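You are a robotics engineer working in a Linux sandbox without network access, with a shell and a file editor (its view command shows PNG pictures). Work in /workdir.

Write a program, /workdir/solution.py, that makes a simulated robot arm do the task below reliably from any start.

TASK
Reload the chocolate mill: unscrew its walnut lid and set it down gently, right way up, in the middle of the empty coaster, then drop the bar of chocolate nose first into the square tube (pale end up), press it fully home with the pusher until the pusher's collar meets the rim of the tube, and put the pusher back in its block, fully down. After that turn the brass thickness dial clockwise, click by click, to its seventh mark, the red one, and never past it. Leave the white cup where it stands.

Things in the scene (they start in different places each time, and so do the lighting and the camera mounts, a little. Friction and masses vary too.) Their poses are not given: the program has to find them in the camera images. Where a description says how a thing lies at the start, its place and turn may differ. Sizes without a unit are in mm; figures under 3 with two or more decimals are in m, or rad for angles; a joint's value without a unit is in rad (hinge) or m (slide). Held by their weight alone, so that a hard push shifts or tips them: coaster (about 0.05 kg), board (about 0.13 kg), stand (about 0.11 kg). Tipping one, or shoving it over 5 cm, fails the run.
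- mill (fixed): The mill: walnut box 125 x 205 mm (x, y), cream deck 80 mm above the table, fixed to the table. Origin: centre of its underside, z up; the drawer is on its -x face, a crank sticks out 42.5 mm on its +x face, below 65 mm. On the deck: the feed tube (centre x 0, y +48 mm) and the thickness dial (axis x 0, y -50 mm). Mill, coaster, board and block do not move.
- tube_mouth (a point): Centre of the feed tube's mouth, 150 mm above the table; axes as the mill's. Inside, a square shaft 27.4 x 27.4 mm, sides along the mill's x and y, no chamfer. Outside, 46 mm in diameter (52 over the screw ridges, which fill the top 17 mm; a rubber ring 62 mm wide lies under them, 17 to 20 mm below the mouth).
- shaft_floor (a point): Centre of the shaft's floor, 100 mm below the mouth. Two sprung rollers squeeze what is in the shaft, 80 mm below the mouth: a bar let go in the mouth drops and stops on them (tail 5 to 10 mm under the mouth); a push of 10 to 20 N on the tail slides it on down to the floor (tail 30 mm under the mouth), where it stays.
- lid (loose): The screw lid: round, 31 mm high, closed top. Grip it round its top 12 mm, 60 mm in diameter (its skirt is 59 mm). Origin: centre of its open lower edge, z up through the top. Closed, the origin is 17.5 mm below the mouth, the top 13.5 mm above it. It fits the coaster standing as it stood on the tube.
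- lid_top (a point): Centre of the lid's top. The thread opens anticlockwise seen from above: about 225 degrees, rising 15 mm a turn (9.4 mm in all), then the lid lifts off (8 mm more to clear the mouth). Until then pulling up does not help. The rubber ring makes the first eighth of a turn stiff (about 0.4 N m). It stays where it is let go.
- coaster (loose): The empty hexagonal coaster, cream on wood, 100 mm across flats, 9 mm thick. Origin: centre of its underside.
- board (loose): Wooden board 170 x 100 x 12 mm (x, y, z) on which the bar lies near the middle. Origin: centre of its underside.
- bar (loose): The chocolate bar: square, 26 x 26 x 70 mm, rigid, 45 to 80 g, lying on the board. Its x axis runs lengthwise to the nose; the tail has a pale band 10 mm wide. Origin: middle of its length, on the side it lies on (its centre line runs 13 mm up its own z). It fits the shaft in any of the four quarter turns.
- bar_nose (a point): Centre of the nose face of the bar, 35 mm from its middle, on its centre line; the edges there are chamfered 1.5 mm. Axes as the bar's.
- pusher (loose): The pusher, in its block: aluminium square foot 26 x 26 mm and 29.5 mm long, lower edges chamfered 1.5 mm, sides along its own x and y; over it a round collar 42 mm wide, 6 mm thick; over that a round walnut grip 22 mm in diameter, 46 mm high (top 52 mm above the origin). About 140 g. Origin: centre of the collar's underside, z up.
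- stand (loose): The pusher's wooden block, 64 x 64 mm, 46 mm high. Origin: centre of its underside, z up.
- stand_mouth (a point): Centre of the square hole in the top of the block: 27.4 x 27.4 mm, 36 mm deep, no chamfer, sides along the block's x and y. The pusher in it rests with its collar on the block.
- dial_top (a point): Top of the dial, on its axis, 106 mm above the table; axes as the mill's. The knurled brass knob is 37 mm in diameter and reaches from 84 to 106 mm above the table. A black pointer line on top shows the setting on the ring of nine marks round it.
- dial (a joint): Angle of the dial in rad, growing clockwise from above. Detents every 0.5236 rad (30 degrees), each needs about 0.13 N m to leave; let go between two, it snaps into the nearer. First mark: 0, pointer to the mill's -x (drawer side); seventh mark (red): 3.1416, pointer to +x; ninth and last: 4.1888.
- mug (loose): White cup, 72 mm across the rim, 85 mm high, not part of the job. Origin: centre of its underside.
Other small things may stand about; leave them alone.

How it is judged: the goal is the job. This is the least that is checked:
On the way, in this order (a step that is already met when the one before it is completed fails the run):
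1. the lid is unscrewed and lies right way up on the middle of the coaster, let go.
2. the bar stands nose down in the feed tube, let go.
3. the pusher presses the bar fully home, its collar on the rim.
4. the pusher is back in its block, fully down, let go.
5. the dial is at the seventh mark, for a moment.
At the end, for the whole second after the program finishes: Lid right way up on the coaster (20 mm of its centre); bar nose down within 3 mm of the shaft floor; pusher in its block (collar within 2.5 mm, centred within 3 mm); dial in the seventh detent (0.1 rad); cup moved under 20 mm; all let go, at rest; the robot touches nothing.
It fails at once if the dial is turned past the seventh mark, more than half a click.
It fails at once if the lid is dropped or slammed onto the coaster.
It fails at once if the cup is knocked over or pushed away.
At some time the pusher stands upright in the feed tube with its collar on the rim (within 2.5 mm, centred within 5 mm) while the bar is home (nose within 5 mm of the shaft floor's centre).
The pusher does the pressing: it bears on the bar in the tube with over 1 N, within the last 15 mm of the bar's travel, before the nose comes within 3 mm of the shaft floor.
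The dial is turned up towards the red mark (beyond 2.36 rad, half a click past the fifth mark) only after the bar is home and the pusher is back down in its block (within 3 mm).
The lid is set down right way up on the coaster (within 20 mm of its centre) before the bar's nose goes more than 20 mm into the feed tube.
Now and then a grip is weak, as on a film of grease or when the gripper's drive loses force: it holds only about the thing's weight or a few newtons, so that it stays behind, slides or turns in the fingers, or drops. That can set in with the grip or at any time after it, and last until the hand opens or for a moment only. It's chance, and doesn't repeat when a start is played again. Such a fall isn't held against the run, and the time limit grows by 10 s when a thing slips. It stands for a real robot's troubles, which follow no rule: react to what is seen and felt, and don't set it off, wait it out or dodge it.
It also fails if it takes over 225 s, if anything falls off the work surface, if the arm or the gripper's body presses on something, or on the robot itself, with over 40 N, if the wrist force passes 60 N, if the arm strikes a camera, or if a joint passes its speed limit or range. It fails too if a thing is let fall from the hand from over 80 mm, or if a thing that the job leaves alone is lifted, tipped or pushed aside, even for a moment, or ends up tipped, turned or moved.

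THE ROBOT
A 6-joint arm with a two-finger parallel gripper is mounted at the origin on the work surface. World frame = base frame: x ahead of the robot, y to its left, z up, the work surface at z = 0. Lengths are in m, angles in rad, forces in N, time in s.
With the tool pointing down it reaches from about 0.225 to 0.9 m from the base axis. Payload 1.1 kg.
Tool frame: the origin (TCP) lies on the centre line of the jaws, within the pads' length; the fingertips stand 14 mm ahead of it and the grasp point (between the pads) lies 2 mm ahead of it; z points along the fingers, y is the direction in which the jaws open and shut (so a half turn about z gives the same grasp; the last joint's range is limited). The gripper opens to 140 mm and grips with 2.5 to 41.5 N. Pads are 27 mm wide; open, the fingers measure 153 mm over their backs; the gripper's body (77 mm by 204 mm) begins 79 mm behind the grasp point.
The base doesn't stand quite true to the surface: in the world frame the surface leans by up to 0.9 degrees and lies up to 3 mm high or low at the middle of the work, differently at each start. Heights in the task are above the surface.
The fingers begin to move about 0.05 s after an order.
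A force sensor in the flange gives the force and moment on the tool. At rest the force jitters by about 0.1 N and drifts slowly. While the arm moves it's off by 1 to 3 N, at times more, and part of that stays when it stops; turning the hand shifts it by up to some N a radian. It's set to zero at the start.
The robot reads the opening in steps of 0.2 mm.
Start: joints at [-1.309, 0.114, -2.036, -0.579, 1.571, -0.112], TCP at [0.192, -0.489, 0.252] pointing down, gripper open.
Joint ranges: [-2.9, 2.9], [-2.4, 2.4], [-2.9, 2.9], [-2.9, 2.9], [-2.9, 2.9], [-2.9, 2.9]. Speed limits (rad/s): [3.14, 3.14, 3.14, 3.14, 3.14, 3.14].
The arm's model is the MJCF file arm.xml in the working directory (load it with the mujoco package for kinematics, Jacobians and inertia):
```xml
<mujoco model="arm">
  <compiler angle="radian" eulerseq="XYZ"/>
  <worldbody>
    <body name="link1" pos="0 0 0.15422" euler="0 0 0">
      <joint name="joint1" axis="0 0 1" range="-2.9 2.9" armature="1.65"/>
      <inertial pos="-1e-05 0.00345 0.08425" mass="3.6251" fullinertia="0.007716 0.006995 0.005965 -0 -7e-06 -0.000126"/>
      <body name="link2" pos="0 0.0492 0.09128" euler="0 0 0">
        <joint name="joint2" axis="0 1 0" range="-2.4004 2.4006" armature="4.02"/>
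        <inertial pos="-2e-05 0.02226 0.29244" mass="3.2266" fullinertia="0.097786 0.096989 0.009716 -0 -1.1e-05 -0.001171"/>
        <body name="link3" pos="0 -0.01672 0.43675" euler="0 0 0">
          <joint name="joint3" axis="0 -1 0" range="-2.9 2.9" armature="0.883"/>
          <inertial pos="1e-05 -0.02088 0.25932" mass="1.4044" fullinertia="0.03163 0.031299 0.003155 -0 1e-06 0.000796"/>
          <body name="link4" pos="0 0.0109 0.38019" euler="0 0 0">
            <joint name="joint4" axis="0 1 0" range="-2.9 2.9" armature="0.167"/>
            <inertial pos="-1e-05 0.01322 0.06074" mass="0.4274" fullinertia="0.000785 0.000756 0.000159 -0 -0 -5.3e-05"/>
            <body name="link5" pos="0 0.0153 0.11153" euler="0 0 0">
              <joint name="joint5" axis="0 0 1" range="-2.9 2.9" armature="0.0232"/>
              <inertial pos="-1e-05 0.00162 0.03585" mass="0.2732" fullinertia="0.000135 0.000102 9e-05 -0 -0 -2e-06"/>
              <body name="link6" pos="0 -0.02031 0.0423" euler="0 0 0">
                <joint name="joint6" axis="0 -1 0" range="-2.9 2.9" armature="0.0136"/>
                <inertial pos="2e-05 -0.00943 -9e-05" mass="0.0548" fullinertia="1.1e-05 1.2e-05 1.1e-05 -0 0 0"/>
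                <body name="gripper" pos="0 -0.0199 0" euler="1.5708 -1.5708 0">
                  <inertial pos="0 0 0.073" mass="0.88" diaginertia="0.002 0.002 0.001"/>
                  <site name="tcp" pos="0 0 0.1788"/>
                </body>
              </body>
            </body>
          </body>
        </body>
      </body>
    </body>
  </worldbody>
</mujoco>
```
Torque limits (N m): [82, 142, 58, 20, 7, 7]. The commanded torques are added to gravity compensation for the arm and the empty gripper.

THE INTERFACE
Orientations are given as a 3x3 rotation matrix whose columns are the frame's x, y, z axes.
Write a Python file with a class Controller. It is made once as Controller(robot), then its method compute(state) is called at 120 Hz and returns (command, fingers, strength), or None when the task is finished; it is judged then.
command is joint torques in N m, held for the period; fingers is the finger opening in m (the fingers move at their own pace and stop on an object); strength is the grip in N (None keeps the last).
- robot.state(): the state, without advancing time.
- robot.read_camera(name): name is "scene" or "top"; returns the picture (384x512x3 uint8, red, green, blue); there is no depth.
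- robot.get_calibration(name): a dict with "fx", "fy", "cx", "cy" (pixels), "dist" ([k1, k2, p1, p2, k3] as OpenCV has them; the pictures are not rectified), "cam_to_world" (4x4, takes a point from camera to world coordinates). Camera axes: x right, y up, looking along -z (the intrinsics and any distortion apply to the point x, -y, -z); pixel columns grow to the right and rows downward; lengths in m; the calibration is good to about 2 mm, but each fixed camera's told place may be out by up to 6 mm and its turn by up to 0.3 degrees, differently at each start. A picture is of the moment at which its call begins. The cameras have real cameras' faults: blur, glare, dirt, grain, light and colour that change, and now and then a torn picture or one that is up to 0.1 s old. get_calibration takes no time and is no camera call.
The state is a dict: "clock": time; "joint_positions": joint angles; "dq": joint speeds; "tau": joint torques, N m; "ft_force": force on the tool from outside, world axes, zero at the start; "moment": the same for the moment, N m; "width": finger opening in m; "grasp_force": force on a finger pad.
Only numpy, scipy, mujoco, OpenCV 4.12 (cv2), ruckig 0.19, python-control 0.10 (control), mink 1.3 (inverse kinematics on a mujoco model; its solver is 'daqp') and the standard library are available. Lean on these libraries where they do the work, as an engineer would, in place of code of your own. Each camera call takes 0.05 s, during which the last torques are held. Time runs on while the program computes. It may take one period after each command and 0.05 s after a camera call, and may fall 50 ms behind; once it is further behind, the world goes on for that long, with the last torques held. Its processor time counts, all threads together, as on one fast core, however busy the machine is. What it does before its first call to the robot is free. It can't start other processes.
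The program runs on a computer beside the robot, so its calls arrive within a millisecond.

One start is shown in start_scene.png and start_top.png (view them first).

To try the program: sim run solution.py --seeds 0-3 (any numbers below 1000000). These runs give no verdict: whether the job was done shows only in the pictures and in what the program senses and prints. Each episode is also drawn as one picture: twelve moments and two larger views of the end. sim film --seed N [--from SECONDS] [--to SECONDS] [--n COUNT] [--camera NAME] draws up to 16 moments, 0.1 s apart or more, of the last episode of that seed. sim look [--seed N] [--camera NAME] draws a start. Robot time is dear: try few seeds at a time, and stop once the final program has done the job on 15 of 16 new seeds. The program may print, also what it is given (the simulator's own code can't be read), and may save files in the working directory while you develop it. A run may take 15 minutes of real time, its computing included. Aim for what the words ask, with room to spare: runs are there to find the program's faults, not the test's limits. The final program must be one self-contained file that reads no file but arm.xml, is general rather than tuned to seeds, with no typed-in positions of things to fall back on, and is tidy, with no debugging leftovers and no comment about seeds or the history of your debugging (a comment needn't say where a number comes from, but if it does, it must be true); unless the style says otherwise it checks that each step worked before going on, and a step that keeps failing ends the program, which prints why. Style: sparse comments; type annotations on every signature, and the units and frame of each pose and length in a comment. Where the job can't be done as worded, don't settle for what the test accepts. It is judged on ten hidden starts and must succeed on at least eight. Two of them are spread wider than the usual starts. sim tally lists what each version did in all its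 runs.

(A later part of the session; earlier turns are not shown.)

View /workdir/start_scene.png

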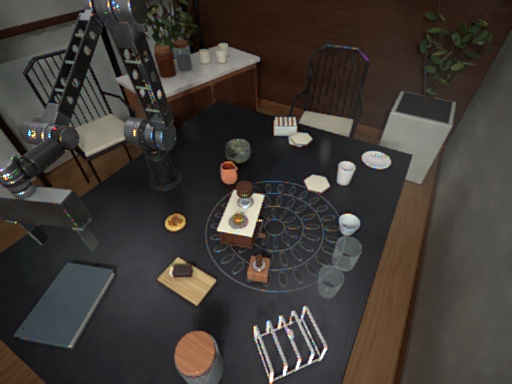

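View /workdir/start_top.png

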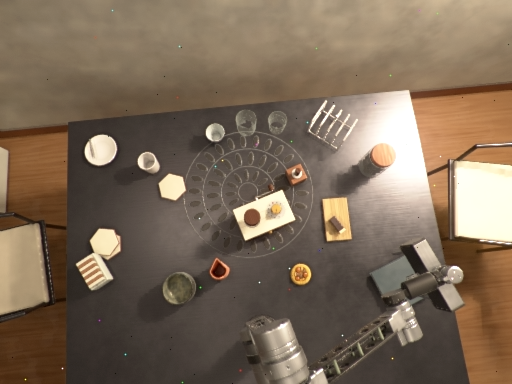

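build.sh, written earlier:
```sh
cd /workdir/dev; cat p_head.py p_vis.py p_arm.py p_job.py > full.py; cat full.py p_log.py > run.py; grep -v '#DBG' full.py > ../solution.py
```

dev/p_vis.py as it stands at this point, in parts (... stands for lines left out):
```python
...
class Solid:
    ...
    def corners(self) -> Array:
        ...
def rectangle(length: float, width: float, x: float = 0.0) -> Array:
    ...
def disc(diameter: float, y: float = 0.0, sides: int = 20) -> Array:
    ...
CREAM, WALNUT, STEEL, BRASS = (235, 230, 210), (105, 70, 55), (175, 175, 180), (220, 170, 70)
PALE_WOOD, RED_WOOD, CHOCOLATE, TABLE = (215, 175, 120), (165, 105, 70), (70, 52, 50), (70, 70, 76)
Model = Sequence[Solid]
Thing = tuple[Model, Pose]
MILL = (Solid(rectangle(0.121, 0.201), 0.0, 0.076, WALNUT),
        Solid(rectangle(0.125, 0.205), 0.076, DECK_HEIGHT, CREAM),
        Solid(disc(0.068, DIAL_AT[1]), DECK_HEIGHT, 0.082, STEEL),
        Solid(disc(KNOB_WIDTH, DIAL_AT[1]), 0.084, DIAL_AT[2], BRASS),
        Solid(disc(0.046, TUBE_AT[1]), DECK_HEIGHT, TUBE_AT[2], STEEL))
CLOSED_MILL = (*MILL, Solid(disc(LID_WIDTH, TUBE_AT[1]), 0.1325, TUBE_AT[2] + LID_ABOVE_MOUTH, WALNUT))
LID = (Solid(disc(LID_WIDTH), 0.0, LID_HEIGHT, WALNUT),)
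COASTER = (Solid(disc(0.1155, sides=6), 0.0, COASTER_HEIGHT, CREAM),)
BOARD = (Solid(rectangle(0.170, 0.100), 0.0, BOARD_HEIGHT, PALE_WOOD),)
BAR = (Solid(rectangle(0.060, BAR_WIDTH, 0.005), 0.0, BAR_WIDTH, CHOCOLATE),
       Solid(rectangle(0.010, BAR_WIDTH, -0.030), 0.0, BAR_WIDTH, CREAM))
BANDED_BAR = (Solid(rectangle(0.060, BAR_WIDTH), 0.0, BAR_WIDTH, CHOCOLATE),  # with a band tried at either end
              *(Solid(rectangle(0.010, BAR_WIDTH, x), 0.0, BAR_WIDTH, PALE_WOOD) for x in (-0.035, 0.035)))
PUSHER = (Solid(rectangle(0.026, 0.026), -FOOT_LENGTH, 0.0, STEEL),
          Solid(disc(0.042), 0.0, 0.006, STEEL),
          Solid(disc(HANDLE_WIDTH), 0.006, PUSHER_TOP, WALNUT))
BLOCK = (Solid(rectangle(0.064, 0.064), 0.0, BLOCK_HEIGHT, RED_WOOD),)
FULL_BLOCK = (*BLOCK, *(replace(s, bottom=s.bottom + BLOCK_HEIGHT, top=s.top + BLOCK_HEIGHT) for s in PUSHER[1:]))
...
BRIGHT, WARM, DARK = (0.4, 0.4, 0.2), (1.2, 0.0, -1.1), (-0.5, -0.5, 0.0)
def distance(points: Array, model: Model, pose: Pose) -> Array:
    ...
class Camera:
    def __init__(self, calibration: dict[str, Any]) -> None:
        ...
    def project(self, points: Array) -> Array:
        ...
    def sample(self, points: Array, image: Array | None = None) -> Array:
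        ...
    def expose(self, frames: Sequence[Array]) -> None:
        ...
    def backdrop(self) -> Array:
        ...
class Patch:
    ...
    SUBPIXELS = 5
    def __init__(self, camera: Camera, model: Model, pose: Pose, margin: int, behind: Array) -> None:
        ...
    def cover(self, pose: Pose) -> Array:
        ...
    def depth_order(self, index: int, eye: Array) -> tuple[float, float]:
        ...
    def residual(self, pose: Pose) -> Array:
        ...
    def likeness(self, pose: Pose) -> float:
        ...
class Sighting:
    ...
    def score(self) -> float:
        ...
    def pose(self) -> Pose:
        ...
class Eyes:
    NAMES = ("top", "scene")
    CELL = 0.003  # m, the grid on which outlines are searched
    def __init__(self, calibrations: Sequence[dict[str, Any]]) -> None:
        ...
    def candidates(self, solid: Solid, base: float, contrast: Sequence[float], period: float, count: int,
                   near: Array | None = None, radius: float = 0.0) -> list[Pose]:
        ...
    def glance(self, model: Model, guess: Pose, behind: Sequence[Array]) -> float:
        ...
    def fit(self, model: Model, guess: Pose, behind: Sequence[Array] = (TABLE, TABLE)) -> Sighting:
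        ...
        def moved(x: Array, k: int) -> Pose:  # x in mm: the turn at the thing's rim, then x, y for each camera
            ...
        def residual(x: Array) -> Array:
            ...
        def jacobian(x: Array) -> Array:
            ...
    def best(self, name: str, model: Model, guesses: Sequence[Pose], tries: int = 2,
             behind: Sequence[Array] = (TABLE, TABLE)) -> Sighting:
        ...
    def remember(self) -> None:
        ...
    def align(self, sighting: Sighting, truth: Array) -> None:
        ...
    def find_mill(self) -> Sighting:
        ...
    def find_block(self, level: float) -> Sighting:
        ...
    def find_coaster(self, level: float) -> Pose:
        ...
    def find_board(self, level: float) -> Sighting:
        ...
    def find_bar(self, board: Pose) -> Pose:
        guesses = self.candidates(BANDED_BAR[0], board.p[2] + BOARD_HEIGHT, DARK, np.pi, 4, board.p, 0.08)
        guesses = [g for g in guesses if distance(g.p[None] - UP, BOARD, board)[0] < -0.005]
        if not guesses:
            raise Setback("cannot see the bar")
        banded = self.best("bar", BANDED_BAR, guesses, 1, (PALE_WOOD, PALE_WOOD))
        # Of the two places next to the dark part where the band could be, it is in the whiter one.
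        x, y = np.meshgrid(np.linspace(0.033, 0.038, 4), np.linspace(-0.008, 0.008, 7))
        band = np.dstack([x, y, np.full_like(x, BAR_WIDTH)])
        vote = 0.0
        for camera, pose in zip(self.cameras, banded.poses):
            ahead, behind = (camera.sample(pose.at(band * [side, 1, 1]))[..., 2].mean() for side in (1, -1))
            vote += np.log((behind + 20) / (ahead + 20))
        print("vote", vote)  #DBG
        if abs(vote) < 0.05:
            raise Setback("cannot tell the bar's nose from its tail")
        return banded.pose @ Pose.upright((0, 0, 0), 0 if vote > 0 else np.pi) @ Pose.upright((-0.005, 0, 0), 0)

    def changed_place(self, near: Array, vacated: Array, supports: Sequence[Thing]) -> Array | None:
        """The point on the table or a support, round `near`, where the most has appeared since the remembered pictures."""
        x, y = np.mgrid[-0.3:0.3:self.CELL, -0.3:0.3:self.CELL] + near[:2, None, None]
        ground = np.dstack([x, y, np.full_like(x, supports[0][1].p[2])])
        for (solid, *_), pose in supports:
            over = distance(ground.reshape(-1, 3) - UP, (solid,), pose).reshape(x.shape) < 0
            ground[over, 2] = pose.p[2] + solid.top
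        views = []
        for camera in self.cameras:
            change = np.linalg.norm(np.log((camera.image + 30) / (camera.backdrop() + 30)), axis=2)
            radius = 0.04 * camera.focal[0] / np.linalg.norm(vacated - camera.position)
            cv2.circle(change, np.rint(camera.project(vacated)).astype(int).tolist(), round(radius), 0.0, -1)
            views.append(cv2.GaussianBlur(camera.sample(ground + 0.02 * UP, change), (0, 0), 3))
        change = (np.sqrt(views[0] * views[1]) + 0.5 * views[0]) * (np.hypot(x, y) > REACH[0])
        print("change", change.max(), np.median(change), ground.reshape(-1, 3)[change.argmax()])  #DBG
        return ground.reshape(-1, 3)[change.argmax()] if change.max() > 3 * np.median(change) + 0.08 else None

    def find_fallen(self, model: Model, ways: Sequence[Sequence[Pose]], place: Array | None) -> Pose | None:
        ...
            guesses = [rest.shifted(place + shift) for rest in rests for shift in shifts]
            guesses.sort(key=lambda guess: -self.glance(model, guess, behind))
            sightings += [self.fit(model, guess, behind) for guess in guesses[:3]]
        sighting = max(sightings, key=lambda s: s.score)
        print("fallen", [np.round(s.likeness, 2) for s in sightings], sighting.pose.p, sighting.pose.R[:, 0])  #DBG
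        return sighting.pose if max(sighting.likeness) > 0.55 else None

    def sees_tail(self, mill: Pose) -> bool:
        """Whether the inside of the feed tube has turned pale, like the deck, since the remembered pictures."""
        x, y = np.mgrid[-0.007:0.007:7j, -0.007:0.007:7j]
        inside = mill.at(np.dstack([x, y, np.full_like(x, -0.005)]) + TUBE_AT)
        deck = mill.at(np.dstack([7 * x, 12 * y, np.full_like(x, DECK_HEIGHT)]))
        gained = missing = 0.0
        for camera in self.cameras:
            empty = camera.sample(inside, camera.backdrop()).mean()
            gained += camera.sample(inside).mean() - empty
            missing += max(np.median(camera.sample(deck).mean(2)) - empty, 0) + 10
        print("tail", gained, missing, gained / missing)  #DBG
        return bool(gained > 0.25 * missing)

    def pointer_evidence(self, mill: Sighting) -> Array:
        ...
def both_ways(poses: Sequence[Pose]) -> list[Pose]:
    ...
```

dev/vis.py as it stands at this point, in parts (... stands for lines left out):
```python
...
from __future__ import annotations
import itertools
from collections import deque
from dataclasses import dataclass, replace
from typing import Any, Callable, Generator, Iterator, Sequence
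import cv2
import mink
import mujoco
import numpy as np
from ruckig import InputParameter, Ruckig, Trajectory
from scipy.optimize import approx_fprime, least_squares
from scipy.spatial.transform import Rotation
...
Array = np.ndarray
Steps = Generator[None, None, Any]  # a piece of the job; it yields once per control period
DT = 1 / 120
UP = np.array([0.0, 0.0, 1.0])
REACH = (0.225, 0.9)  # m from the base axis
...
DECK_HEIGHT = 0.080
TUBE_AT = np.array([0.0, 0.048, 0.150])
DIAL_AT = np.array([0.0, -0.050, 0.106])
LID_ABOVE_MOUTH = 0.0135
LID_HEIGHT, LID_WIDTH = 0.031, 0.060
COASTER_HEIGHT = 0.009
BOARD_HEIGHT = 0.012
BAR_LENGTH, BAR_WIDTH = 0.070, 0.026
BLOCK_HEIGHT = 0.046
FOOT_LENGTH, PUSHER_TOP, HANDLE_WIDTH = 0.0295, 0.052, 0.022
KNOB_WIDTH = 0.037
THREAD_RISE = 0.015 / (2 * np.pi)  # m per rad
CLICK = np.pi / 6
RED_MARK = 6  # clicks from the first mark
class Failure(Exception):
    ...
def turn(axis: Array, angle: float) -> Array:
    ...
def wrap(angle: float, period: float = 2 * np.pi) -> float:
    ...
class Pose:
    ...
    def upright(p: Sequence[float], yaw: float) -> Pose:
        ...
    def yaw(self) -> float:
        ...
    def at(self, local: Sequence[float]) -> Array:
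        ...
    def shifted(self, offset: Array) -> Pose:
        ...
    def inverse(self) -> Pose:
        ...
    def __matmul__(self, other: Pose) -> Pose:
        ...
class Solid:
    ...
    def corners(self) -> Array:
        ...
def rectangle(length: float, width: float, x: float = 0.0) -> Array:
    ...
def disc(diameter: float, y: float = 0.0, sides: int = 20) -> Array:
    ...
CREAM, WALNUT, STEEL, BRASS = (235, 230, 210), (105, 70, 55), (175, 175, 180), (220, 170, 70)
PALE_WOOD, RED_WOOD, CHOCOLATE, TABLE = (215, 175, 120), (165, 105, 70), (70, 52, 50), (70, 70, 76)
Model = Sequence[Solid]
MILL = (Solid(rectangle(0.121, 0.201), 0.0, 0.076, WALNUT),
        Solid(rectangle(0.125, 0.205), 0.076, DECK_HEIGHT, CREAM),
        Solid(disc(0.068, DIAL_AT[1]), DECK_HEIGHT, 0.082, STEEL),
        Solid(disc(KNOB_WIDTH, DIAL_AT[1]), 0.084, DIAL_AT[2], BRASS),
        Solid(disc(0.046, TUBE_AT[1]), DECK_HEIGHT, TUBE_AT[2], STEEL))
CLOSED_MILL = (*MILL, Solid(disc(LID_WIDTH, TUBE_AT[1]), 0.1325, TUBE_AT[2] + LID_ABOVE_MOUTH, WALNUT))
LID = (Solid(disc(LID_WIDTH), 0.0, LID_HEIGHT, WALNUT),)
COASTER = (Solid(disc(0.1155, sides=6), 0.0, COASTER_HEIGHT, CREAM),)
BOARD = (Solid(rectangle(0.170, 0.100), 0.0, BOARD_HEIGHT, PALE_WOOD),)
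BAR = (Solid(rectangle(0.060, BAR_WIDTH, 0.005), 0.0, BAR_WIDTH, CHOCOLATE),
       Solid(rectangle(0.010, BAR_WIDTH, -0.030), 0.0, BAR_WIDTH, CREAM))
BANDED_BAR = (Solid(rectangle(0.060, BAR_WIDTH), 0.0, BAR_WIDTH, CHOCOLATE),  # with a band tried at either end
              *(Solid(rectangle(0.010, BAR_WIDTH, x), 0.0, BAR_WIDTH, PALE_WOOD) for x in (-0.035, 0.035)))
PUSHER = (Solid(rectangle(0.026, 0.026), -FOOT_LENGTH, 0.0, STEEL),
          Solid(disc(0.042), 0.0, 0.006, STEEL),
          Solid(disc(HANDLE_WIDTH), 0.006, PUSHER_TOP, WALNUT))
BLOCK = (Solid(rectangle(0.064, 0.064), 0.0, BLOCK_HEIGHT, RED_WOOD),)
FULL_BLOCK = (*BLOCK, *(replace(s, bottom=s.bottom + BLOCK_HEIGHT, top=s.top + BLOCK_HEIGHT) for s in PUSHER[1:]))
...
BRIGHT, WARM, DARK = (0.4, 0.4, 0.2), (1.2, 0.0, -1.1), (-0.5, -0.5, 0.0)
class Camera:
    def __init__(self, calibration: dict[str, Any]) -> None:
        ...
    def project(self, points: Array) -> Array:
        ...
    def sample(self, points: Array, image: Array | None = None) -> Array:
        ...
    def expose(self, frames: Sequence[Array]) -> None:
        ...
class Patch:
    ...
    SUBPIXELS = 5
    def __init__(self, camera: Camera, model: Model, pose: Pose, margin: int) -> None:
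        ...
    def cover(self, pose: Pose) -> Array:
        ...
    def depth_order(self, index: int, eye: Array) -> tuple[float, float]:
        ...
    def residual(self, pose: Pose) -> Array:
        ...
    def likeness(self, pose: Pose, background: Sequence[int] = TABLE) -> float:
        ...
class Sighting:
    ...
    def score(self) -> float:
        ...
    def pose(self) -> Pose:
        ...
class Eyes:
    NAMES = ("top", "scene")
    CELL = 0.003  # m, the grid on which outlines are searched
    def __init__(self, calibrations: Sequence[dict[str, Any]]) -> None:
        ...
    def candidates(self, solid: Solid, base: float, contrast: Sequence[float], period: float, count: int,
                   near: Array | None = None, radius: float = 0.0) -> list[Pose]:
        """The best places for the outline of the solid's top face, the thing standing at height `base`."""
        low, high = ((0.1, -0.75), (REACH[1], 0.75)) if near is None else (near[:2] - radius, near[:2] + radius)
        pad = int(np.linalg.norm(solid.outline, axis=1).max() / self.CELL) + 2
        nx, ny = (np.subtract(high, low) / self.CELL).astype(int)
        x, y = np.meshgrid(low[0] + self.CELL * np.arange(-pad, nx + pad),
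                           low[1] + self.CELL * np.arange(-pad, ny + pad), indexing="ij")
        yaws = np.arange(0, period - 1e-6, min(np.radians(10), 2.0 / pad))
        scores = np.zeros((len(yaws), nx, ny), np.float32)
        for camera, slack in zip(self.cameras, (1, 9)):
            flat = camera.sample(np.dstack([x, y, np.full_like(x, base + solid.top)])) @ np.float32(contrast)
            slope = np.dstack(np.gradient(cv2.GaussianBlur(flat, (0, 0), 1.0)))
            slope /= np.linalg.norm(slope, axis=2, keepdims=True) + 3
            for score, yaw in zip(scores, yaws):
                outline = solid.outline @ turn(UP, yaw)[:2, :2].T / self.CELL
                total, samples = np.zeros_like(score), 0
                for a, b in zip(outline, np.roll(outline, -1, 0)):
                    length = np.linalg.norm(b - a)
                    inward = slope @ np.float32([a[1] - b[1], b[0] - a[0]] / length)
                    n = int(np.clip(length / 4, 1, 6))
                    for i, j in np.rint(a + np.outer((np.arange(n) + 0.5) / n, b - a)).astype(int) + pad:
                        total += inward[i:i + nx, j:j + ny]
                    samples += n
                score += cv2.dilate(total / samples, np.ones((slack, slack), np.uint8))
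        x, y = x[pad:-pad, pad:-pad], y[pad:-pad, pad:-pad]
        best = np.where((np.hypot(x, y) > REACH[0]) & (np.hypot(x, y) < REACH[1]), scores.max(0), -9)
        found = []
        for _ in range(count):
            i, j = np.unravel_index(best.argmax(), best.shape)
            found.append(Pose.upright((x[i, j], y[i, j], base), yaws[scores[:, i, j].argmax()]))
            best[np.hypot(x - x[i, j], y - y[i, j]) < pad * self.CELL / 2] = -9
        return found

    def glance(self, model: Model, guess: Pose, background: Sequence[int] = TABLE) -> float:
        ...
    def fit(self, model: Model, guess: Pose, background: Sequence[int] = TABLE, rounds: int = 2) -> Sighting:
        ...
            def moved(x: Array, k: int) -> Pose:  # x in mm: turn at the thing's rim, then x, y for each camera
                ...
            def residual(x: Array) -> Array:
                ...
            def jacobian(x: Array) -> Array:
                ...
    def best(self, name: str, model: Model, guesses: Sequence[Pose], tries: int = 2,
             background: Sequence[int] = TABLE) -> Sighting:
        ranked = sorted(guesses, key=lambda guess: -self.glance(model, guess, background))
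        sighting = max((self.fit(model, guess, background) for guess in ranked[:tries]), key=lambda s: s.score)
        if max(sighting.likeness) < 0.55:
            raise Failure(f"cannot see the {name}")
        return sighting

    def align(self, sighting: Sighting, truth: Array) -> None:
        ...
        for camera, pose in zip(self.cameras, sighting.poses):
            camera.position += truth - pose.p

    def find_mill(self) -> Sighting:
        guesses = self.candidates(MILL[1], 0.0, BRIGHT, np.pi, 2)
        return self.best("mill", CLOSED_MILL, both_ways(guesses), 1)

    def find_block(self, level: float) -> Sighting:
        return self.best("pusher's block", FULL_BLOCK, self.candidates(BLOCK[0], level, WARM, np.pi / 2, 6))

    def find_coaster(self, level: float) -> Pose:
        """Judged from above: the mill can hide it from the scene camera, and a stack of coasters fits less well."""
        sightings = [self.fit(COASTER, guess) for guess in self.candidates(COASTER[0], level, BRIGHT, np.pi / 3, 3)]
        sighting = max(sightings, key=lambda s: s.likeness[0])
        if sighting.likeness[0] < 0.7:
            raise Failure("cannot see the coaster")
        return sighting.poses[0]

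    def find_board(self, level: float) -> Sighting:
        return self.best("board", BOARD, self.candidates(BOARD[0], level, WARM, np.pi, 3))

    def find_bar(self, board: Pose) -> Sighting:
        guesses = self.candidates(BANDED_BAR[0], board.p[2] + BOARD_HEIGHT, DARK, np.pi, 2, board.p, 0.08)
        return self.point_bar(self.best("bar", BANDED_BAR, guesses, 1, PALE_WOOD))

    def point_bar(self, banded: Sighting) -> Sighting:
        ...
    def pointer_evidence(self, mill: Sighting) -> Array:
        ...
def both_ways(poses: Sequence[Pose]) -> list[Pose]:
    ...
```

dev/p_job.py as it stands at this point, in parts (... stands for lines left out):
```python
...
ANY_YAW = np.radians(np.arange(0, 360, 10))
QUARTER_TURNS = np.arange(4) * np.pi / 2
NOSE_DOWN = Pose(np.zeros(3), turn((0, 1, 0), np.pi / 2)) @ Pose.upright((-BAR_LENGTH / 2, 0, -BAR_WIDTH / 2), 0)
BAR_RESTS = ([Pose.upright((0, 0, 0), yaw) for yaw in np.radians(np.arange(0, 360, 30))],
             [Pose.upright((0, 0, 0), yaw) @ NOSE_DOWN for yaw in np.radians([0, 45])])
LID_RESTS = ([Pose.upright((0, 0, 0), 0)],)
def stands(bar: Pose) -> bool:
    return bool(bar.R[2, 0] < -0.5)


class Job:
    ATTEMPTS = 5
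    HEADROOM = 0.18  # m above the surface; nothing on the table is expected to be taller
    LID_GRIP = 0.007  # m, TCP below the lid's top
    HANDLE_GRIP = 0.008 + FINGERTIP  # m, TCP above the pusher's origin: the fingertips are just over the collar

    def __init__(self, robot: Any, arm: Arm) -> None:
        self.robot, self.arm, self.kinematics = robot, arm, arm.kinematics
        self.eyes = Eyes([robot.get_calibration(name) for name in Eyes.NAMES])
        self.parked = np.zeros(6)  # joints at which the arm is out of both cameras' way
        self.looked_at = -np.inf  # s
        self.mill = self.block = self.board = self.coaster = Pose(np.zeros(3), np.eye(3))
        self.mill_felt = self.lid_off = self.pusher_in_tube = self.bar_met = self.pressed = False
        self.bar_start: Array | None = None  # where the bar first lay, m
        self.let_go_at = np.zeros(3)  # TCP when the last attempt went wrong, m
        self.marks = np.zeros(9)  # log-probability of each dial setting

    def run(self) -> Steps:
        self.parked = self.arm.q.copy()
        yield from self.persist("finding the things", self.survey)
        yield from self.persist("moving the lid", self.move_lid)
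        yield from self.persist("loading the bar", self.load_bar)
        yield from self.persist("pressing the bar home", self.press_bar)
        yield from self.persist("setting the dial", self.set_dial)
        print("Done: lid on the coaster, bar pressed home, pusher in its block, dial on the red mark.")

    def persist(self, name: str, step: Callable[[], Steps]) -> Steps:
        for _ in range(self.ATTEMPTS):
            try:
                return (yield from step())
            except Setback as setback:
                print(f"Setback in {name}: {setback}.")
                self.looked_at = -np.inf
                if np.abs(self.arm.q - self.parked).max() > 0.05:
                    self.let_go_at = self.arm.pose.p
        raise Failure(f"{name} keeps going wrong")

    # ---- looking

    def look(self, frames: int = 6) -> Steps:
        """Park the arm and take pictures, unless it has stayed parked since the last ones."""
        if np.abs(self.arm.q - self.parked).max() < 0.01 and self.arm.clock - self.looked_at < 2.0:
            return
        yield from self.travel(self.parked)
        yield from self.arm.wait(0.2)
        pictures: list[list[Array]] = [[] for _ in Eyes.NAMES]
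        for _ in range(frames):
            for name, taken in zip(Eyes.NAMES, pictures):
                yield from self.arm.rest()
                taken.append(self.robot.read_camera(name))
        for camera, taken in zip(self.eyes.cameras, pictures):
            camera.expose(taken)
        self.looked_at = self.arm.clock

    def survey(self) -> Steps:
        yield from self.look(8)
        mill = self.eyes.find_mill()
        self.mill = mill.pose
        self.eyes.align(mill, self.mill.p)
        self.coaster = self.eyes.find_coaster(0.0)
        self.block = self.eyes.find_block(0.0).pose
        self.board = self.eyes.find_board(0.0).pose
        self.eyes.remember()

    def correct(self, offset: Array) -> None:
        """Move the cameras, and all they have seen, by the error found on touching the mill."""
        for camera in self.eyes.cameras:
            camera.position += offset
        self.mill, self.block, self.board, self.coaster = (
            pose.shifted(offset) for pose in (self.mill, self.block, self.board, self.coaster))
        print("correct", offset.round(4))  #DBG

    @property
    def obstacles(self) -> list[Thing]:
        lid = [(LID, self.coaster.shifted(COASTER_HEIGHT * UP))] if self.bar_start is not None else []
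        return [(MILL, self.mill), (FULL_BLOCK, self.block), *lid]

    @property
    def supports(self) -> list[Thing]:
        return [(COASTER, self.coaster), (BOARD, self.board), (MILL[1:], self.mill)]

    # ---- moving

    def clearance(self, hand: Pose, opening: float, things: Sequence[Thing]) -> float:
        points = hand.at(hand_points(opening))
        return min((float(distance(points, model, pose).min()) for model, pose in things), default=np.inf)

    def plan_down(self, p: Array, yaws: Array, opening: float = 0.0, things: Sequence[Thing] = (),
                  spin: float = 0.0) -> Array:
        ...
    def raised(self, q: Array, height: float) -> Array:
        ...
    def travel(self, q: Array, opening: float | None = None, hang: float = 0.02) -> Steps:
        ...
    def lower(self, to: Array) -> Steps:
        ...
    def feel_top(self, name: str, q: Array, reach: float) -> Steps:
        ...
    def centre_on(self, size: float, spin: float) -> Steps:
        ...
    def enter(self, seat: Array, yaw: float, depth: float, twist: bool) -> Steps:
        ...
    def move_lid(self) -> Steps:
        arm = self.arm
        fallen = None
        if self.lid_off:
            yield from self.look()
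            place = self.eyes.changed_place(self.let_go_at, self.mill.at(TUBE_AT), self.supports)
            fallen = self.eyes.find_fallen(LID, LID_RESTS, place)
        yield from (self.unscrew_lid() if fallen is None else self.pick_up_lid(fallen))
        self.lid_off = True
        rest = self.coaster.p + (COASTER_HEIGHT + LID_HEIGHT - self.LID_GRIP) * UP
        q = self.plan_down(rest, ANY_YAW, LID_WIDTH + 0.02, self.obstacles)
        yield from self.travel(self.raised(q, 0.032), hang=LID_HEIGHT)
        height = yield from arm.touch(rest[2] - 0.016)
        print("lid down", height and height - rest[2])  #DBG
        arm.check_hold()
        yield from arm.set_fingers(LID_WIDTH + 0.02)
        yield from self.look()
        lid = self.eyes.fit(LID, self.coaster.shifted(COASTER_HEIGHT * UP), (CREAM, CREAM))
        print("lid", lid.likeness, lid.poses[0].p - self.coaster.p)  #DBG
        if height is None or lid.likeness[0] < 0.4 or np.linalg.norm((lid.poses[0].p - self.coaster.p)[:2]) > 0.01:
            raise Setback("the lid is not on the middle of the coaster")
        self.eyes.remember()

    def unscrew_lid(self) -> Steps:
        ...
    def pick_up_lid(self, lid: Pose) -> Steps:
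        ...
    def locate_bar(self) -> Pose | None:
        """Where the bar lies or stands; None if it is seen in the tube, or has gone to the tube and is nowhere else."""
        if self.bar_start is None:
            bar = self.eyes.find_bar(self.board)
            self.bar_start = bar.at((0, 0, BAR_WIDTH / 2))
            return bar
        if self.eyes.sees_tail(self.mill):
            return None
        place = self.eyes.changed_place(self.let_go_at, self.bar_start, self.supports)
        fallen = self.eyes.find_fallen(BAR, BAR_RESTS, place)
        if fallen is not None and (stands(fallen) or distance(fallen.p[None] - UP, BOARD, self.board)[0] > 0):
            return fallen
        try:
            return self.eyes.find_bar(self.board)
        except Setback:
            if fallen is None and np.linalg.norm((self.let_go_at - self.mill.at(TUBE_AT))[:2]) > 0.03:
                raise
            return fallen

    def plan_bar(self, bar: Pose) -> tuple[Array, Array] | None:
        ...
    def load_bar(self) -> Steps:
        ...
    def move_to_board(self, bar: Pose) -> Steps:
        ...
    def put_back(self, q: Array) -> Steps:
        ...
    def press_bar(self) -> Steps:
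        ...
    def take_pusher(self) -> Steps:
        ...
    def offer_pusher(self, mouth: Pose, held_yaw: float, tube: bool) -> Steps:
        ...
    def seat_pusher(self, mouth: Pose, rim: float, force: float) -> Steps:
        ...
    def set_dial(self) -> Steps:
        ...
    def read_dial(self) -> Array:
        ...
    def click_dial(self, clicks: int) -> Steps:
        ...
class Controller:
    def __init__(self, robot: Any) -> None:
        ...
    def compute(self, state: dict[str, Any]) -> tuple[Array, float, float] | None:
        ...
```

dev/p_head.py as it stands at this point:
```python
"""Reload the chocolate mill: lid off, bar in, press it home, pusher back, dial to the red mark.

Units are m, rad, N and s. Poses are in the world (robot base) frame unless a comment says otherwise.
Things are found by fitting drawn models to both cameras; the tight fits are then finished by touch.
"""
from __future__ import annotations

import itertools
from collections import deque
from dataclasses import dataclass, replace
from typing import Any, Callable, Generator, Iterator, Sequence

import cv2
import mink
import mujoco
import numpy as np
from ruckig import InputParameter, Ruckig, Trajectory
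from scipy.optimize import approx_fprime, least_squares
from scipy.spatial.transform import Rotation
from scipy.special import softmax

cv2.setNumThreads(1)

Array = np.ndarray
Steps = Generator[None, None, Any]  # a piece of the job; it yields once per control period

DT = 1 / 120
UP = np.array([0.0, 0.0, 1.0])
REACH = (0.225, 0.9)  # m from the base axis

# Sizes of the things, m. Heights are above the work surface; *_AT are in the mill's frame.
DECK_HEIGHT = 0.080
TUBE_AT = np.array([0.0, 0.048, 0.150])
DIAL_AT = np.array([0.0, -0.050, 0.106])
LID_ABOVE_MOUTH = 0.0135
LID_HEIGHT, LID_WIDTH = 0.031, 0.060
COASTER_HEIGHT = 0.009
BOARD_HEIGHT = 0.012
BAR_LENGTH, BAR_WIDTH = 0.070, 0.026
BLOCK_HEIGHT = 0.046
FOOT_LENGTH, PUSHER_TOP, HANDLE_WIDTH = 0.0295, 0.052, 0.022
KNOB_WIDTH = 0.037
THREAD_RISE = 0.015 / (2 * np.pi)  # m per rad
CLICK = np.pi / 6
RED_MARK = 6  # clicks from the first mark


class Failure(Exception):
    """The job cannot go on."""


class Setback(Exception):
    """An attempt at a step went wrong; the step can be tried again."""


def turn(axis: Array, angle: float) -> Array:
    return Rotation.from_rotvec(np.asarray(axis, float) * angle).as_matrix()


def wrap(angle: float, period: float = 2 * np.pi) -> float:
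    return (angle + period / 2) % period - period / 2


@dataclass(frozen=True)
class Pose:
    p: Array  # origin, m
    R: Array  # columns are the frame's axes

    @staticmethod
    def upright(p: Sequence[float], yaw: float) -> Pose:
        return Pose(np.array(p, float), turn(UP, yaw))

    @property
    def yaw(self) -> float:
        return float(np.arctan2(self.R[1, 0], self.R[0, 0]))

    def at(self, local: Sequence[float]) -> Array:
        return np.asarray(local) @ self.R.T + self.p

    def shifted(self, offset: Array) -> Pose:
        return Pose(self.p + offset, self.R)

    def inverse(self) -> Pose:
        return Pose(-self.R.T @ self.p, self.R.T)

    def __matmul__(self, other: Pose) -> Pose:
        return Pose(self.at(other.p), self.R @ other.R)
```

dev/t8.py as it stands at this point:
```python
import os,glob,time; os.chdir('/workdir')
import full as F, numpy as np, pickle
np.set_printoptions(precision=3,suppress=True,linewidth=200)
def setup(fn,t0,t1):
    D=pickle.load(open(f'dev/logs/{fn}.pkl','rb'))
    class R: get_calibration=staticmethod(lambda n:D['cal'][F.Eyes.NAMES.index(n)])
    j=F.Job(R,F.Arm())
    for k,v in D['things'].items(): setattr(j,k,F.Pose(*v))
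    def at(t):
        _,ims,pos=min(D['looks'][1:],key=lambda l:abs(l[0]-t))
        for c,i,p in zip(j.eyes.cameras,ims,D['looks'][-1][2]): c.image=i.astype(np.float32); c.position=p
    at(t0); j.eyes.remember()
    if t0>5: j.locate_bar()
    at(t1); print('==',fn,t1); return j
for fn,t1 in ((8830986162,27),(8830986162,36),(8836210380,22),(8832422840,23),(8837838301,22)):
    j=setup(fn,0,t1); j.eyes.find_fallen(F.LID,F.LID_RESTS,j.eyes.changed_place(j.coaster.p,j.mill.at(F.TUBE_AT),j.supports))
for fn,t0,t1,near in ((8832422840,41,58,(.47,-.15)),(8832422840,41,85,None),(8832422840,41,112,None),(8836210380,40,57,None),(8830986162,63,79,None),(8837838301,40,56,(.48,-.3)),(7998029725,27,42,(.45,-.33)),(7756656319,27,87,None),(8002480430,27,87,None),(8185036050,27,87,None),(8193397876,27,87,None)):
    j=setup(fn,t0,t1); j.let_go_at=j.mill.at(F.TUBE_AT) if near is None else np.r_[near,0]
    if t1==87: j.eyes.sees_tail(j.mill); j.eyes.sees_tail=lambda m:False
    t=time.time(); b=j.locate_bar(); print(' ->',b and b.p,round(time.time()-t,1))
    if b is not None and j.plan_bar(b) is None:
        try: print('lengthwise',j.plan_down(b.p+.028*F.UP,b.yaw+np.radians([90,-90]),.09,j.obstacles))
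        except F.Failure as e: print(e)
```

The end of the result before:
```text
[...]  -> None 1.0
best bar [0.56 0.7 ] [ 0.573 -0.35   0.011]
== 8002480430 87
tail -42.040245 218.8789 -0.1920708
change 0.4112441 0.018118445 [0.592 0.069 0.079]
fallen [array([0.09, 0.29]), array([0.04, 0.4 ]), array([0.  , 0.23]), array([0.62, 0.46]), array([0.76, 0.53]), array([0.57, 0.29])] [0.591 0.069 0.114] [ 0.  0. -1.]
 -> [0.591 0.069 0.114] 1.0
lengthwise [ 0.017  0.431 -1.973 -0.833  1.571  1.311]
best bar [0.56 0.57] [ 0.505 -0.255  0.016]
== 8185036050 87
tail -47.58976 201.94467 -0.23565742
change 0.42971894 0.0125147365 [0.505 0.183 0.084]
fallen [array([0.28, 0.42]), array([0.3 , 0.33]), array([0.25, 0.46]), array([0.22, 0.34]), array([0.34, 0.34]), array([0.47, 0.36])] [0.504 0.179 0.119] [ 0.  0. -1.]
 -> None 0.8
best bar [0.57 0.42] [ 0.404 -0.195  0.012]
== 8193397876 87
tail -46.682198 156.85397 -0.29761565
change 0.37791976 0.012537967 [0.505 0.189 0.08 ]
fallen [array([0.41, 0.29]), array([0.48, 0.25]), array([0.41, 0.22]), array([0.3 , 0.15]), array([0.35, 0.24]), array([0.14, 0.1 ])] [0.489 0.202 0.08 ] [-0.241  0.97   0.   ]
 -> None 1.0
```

```bash
cd /workdir/dev; python3 - <<'E'
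s=open('p_vis.py').read()
a=s.index('    def changed_place'); b=s.index('    def sees_tail')
s=s[:a]+'''    def changed_places(self, near: Array, ignored: Sequence[tuple[Array, float]], supports: Sequence[Thing]) -> Array:
        """Points on the table or a support, round `near`, that have changed most since the remembered pictures.

        Changes in the `ignored` balls (centre and radius, m) do not count."""
        x, y = np.mgrid[-0.3:0.3:self.CELL, -0.3:0.3:self.CELL].reshape(2, 200, -1) + near[:2, None, None]
        ground = np.dstack([x, y, np.full_like(x, supports[0][1].p[2])])
        for (solid, *_), pose in supports:
            over = distance(ground.reshape(-1, 3) - UP, (solid,), pose).reshape(x.shape) < 0
            ground[over, 2] = pose.p[2] + solid.top
        views = []
        for camera in self.cameras:
            change = np.linalg.norm(np.log((camera.image + 30) / (camera.backdrop() + 30)), axis=2)
            for centre, radius in ignored:
                pixels = radius * camera.focal[0] / np.linalg.norm(centre - camera.position)
                cv2.circle(change, np.rint(camera.project(centre)).astype(int).tolist(), round(pixels), 0.0, -1)
            views.append(cv2.GaussianBlur(camera.sample(ground + 0.02 * UP, change), (0, 0), 3))
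        change = (np.sqrt(views[0] * views[1]) + 0.5 * views[0]) * (np.hypot(x, y) > REACH[0])
        noise, places = 3 * np.median(change) + 0.08, []
        while len(places) < 4 and change.max() > noise:
            places.append(ground.reshape(-1, 3)[change.argmax()])
            change[np.hypot(x - places[-1][0], y - places[-1][1]) < 0.035] = 0
        return np.array(places)

    def find_fallen(self, model: Model, ways: Sequence[Sequence[Pose]], places: Array) -> Pose | None:
        """The thing's pose about one of the places; `ways` holds, for each way it can rest, its turns at the origin."""
        behind = [camera.backdrop() for camera in self.cameras]
        shifts = np.mgrid[-1:2, -1:2, 0:1].reshape(3, -1).T * 0.016
        sightings = []
        for rests in ways:
            guesses = [rest.shifted(place + shift) for place in places for rest in rests for shift in shifts]
            guesses.sort(key=lambda guess: -self.glance(model, guess, behind))
            sightings += [self.fit(model, guess, behind) for guess in guesses[:4]]
        print("fallen", len(places), *[np.round(s.likeness, 2) for s in sightings])  #DBG
        sightings = [sighting for sighting in sightings if max(sighting.likeness) > 0.62]
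        return max(sightings, key=lambda s: s.score).pose if sightings else None

'''.replace(".reshape(2, 200, -1)","")+s[b:]
s=s.replace('''near: Array | None = None, radius: float = 0.0)''','''near: Array | None = None, radius: float = 0.045)''')
s=s.replace('''    def find_block(self, level: float) -> Sighting:
        return self.best("pusher's block", FULL_BLOCK, self.candidates(BLOCK[0], level, WARM, np.pi / 2, 6))
''','''    def find_block(self, level: float, near: Array | None = None) -> Pose:
        return self.best("pusher's block", FULL_BLOCK, self.candidates(BLOCK[0], level, WARM, np.pi / 2, 6, near)).pose
''').replace("def find_coaster(self, level: float)","def find_coaster(self, level: float, near: Array | None = None)").replace('''        sightings = [self.fit(COASTER, guess) for guess in self.candidates(COASTER[0], level, BRIGHT, np.pi / 3, 3)]
        sighting = max(sightings, key''','''        guesses = self.candidates(COASTER[0], level, BRIGHT, np.pi / 3, 4, near)
        sighting = max((self.fit(COASTER, guess) for guess in guesses), key''').replace('''    def find_board(self, level: float) -> Sighting:
        return self.best("board", BOARD, self.candidates(BOARD[0], level, WARM, np.pi, 3))''','''    def find_board(self, level: float, near: Array | None = None) -> Pose:
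        return self.best("board", BOARD, self.candidates(BOARD[0], level, WARM, np.pi, 3, near)).pose''')
s=s.replace('''        for _ in range(count):
            i, j =''','''        while len(found) < count and best.max() > -9:
            i, j =''').replace("        found = []\n","        found: list[Pose] = []\n")
s=s.replace('''        ranked = sorted(guesses''','''        if not guesses:
            raise Setback(f"cannot see the {name}")
        ranked = sorted(guesses''').replace('''        if not guesses:
            raise Setback("cannot see the bar")
''','')
open('p_vis.py','w').write(s)
s=open('p_job.py').read()
s=s.replace("find_block(0.0).pose","find_block(0.0)").replace("find_board(0.0).pose","find_board(0.0)")
s=s.replace('''            place = self.eyes.changed_place(self.let_go_at, self.mill.at(TUBE_AT), self.supports)
            fallen = self.eyes.find_fallen(LID, LID_RESTS, place)
''','''            with suppress(Setback):
                self.coaster = self.eyes.find_coaster(self.coaster.p[2], self.coaster.p)
            fallen = self.find_fallen(LID, LID_RESTS, self.mill.at(TUBE_AT))
''')
s=s.replace('''        place = self.eyes.changed_place(self.let_go_at, self.bar_start, self.supports)
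        fallen = self.eyes.find_fallen(BAR, BAR_RESTS, place)
''','''        self.block = self.eyes.find_block(self.block.p[2], self.block.p)
        self.board = self.eyes.find_board(self.board.p[2], self.board.p)
        fallen = self.find_fallen(BAR, BAR_RESTS, self.bar_start)
''')
s=s.replace('''    @property
    def obstacles''','''    def find_fallen(self, model: Model, ways: Sequence[Sequence[Pose]], vacated: Array) -> Pose | None:
        """Where a thing that was lifted from `vacated` has come to rest; None if nowhere but at the tube."""
        hand = self.arm.pose.at((0, 0, -0.05))
        supports = [(COASTER, self.coaster), (BOARD, self.board), (MILL[1:], self.mill)]
        places = self.eyes.changed_places(self.let_go_at, [(vacated, 0.04), (hand, 0.16)], supports)
        pose = self.eyes.find_fallen(model, ways, places)
        print("fallen at", pose and (pose.p, pose.R[:, 0]))  #DBG
        return None if pose is None or self.at_tube(pose.p) else pose

    def at_tube(self, p: Array) -> bool:
        return bool(np.linalg.norm((p - self.mill.at(TUBE_AT))[:2]) < 0.03)

    @property
    def obstacles''')
a=s.index('    @property\n    def supports'); b=s.index('    # ---- moving'); s=s[:a]+s[b:]
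s=s.replace("np.linalg.norm((self.let_go_at - self.mill.at(TUBE_AT))[:2]) > 0.03","not self.at_tube(self.let_go_at)")
open('p_job.py','w').write(s)
s=open('p_head.py').read().replace("from dataclasses","from contextlib import suppress\nfrom dataclasses");open('p_head.py','w').write(s)
s=open('t8.py').read()
s=s.replace("j.eyes.find_fallen(F.LID,F.LID_RESTS,j.eyes.changed_place(j.coaster.p,j.mill.at(F.TUBE_AT),j.supports))","j.let_go_at=j.coaster.p; print('coaster moved',j.eyes.find_coaster(j.coaster.p[2],j.coaster.p).p-j.coaster.p); j.find_fallen(F.LID,F.LID_RESTS,j.mill.at(F.TUBE_AT))")
s=s.replace("    def at(t):","    j.arm.pose=F.hand_down((.192,-.489,.252),0)\n    def at(t):")
open('t8.py','w').write(s)
E
sh build.sh; python3 t8.py | grep -v "^vote\|^best bar"
```

```text
== 8830986162 27
coaster moved [-0.  0.  0.]
fallen 2 [-0.26  0.87] [-0.25  0.87] [-0.25  0.87] [-0.2   0.86]
fallen at (array([ 0.42 ,  0.437, -0.004]), array([ 0.994, -0.111,  0.   ]))
== 8830986162 36
coaster moved [-0.  0.  0.]
fallen 4 [-0.23  0.86] [-0.23  0.86] [-0.24  0.86] [-0.16  0.86]
fallen at (array([ 0.42 ,  0.436, -0.004]), array([ 0.993, -0.119,  0.   ]))
== 8836210380 22
coaster moved [-0.001  0.     0.   ]
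fallen 4 [0.76 0.79] [0.77 0.79] [0.75 0.79] [0.76 0.8 ]
fallen at (array([0.526, 0.29 , 0.002]), array([ 0.998, -0.055,  0.   ]))
== 8832422840 23
coaster moved [-0.001  0.015  0.   ]
fallen 4 [0.47 0.7 ] [0.35 0.71] [0.48 0.71] [0.39 0.71]
fallen at (array([ 0.529,  0.288, -0.001]), array([0.737, 0.676, 0.   ]))
== 8837838301 22
coaster moved [0.    0.002 0.   ]
fallen 4 [0.69 0.42] [0.69 0.42] [0.7 0.6] [0.7  0.42]
fallen at (array([0.612, 0.253, 0.001]), array([0.915, 0.404, 0.   ]))
== 8832422840 58
tail -33.40724 153.17166 -0.21810327
best pusher's block [0.75 0.67] [ 0.55  -0.279  0.   ]
best board [0.78 0.8 ] [ 0.369 -0.243 -0.001]
fallen 4 [0.81 0.81] [0.81 0.81] [0.84 0.78] [0.85 0.78] [0.53 0.74] [0.49 0.69] [0.4  0.75] [0.48 0.71]
fallen at (array([ 0.493, -0.026,  0.079]), array([0.935, 0.354, 0.   ]))
 -> [ 0.493 -0.026  0.079] 2.6
lengthwise [-0.171  0.345 -2.279 -1.053  1.571  1.037]
== 8832422840 85
tail 6.9328613 145.55681 0.047629934
best pusher's block [0.76 0.66] [ 0.55  -0.279  0.   ]
best board [0.79 0.79] [ 0.369 -0.243 -0.001]
fallen 4 [0.48 0.69] [0.49 0.69] [0.58 0.58] [0.59 0.65] [0.48 0.11] [0.43 0.11] [0.38 0.39] [ 0.72 -0.14]
fallen at (array([ 0.371, -0.004, -0.001]), array([-0.889, -0.458,  0.   ]))
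 -> [ 0.371 -0.004 -0.001] 2.2
plan 1.79 [-0.144  0.539 -2.596 -1.564  1.571  2.522] [-0.482  0.64  -1.62   0.882  2.615 -0.   ] 0.017 0.0 0.201
== 8832422840 112
tail 134.77296 175.62611 0.76738566
 -> None 0.0
== 8836210380 57
tail 0.24230194 223.23845 0.0010853952
best pusher's block [0.75 0.81] [ 0.526 -0.178  0.002]
best board [0.9  0.88] [ 0.57  -0.322  0.002]
fallen 4 [0.67 0.73] [0.7  0.72] [0.73 0.73] [0.65 0.73] [0.6 0.9] [0.74 0.92] [0.74 0.92] [0.74 0.93]
fallen at (array([ 0.554, -0.021,  0.117]), array([ 0.,  0., -1.]))
 -> [ 0.554 -0.021  0.117] 2.5
plan 0.537 [-0.12   0.38  -2.088 -0.897  1.571  1.612] [-0.018  0.16  -2.137 -0.727  1.571  1.449] 0.014 1.571 0.332
== 8830986162 79
tail -0.08618927 156.39793 -0.0005510896
best pusher's block [0.6  0.75] [ 0.691 -0.18  -0.004]
best board [0.49 0.93] [ 0.479 -0.33  -0.004]
fallen 3 [0.53 0.9 ] [0.54 0.91] [0.4  0.68] [0.62 0.08] [0.6  0.18] [ 0.58 -0.01] [0.11 0.04] [0.39 0.15]
fallen at (array([ 0.459,  0.031, -0.004]), array([-0.397,  0.918,  0.   ]))
 -> [ 0.459  0.031 -0.004] 2.3
lengthwise [-0.061  0.555 -2.395 -1.379  1.571 -0.47 ]
== 8837838301 56
tail 0.8013611 182.98103 0.0043794764
best pusher's block [0.74 0.69] [ 0.564 -0.315  0.001]
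best board [0.88 0.82] [ 0.432 -0.395  0.001]
fallen 4 [0.67 0.57] [0.72 0.63] [0.75 0.64] [0.78 0.63] [0.29 0.38] [0.34 0.41] [0.64 0.04] [ 0.62 -0.03]
fallen at (array([ 0.519, -0.34 ,  0.001]), array([-0.369,  0.93 ,  0.   ]))
 -> [ 0.519 -0.34   0.001] 2.8
lengthwise [-0.674  0.694 -1.942 -1.066  1.571 -1.052]
== 7998029725 42
tail -2.777954 191.55304 -0.014502271
best pusher's block [0.76 0.76] [ 0.617 -0.195  0.   ]
best board [0.72 0.66] [ 0.451 -0.327  0.   ]
fallen 0
fallen at None
 -> [ 0.459 -0.333  0.012] 0.7
plan 0.893 [-0.871  0.685 -2.26  -1.565  1.865 -0.982] [ 0.288  0.761 -1.236  0.554  0.661 -0.487] 0.148 0.349 0.21
== 7756656319 87
tail -20.080261 144.33203 -0.13912547
best pusher's block [0.68 0.79] [ 0.614 -0.34   0.003]
best board [0.95 0.89] [ 0.438 -0.19   0.003]
fallen 3 [0.39 0.56] [0.45 0.53] [0.24 0.54] [0.3  0.44] [0.46 0.23] [0.82 0.06] [ 0.41 -0.15] [ 0.45 -0.28]
fallen at (array([0.648, 0.005, 0.118]), array([ 0.,  0., -1.]))
 -> None 2.0
== 8002480430 87
tail -42.040245 218.8789 -0.1920708
best pusher's block [0.69 0.78] [ 0.675 -0.228 -0.001]
best board [0.87 0.69] [ 0.537 -0.361 -0.001]
fallen 2 [0.31 0.32] [0.39 0.23] [0.09 0.29] [0.21 0.3 ] [0.62 0.46] [0.76 0.53] [0.57 0.29] [0.16 0.57]
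fallen at (array([0.591, 0.069, 0.114]), array([ 0.,  0., -1.]))
 -> None 2.1
== 8185036050 87
tail -47.58976 201.94467 -0.23565742
best pusher's block [0.66 0.79] [ 0.624 -0.344  0.004]
best board [0.93 0.95] [ 0.524 -0.243  0.004]
fallen 1 [0.28 0.42] [0.3  0.33] [0.25 0.46] [0.35 0.3 ] [0.22 0.34] [0.34 0.34] [0.47 0.36] [0.25 0.28]
fallen at None
 -> None 2.6
== 8193397876 87
tail -46.682198 156.85397 -0.29761565
best pusher's block [0.68 0.72] [ 0.618 -0.305 -0.   ]
best board [0.88 0.72] [ 0.394 -0.191 -0.   ]
fallen 3 [0.63 0.08] [ 0.83 -0.05] [0.28 0.12] [0.52 0.41] [0.3  0.15] [0.35 0.24] [0.55 0.05] [0.54 0.04]
fallen at (array([0.483, 0.223, 0.08 ]), array([0.937, 0.35 , 0.   ]))
 -> [0.483 0.223 0.08 ] 1.8
lengthwise [ 0.322  0.402 -2.172 -1.004  1.571  1.535]
```

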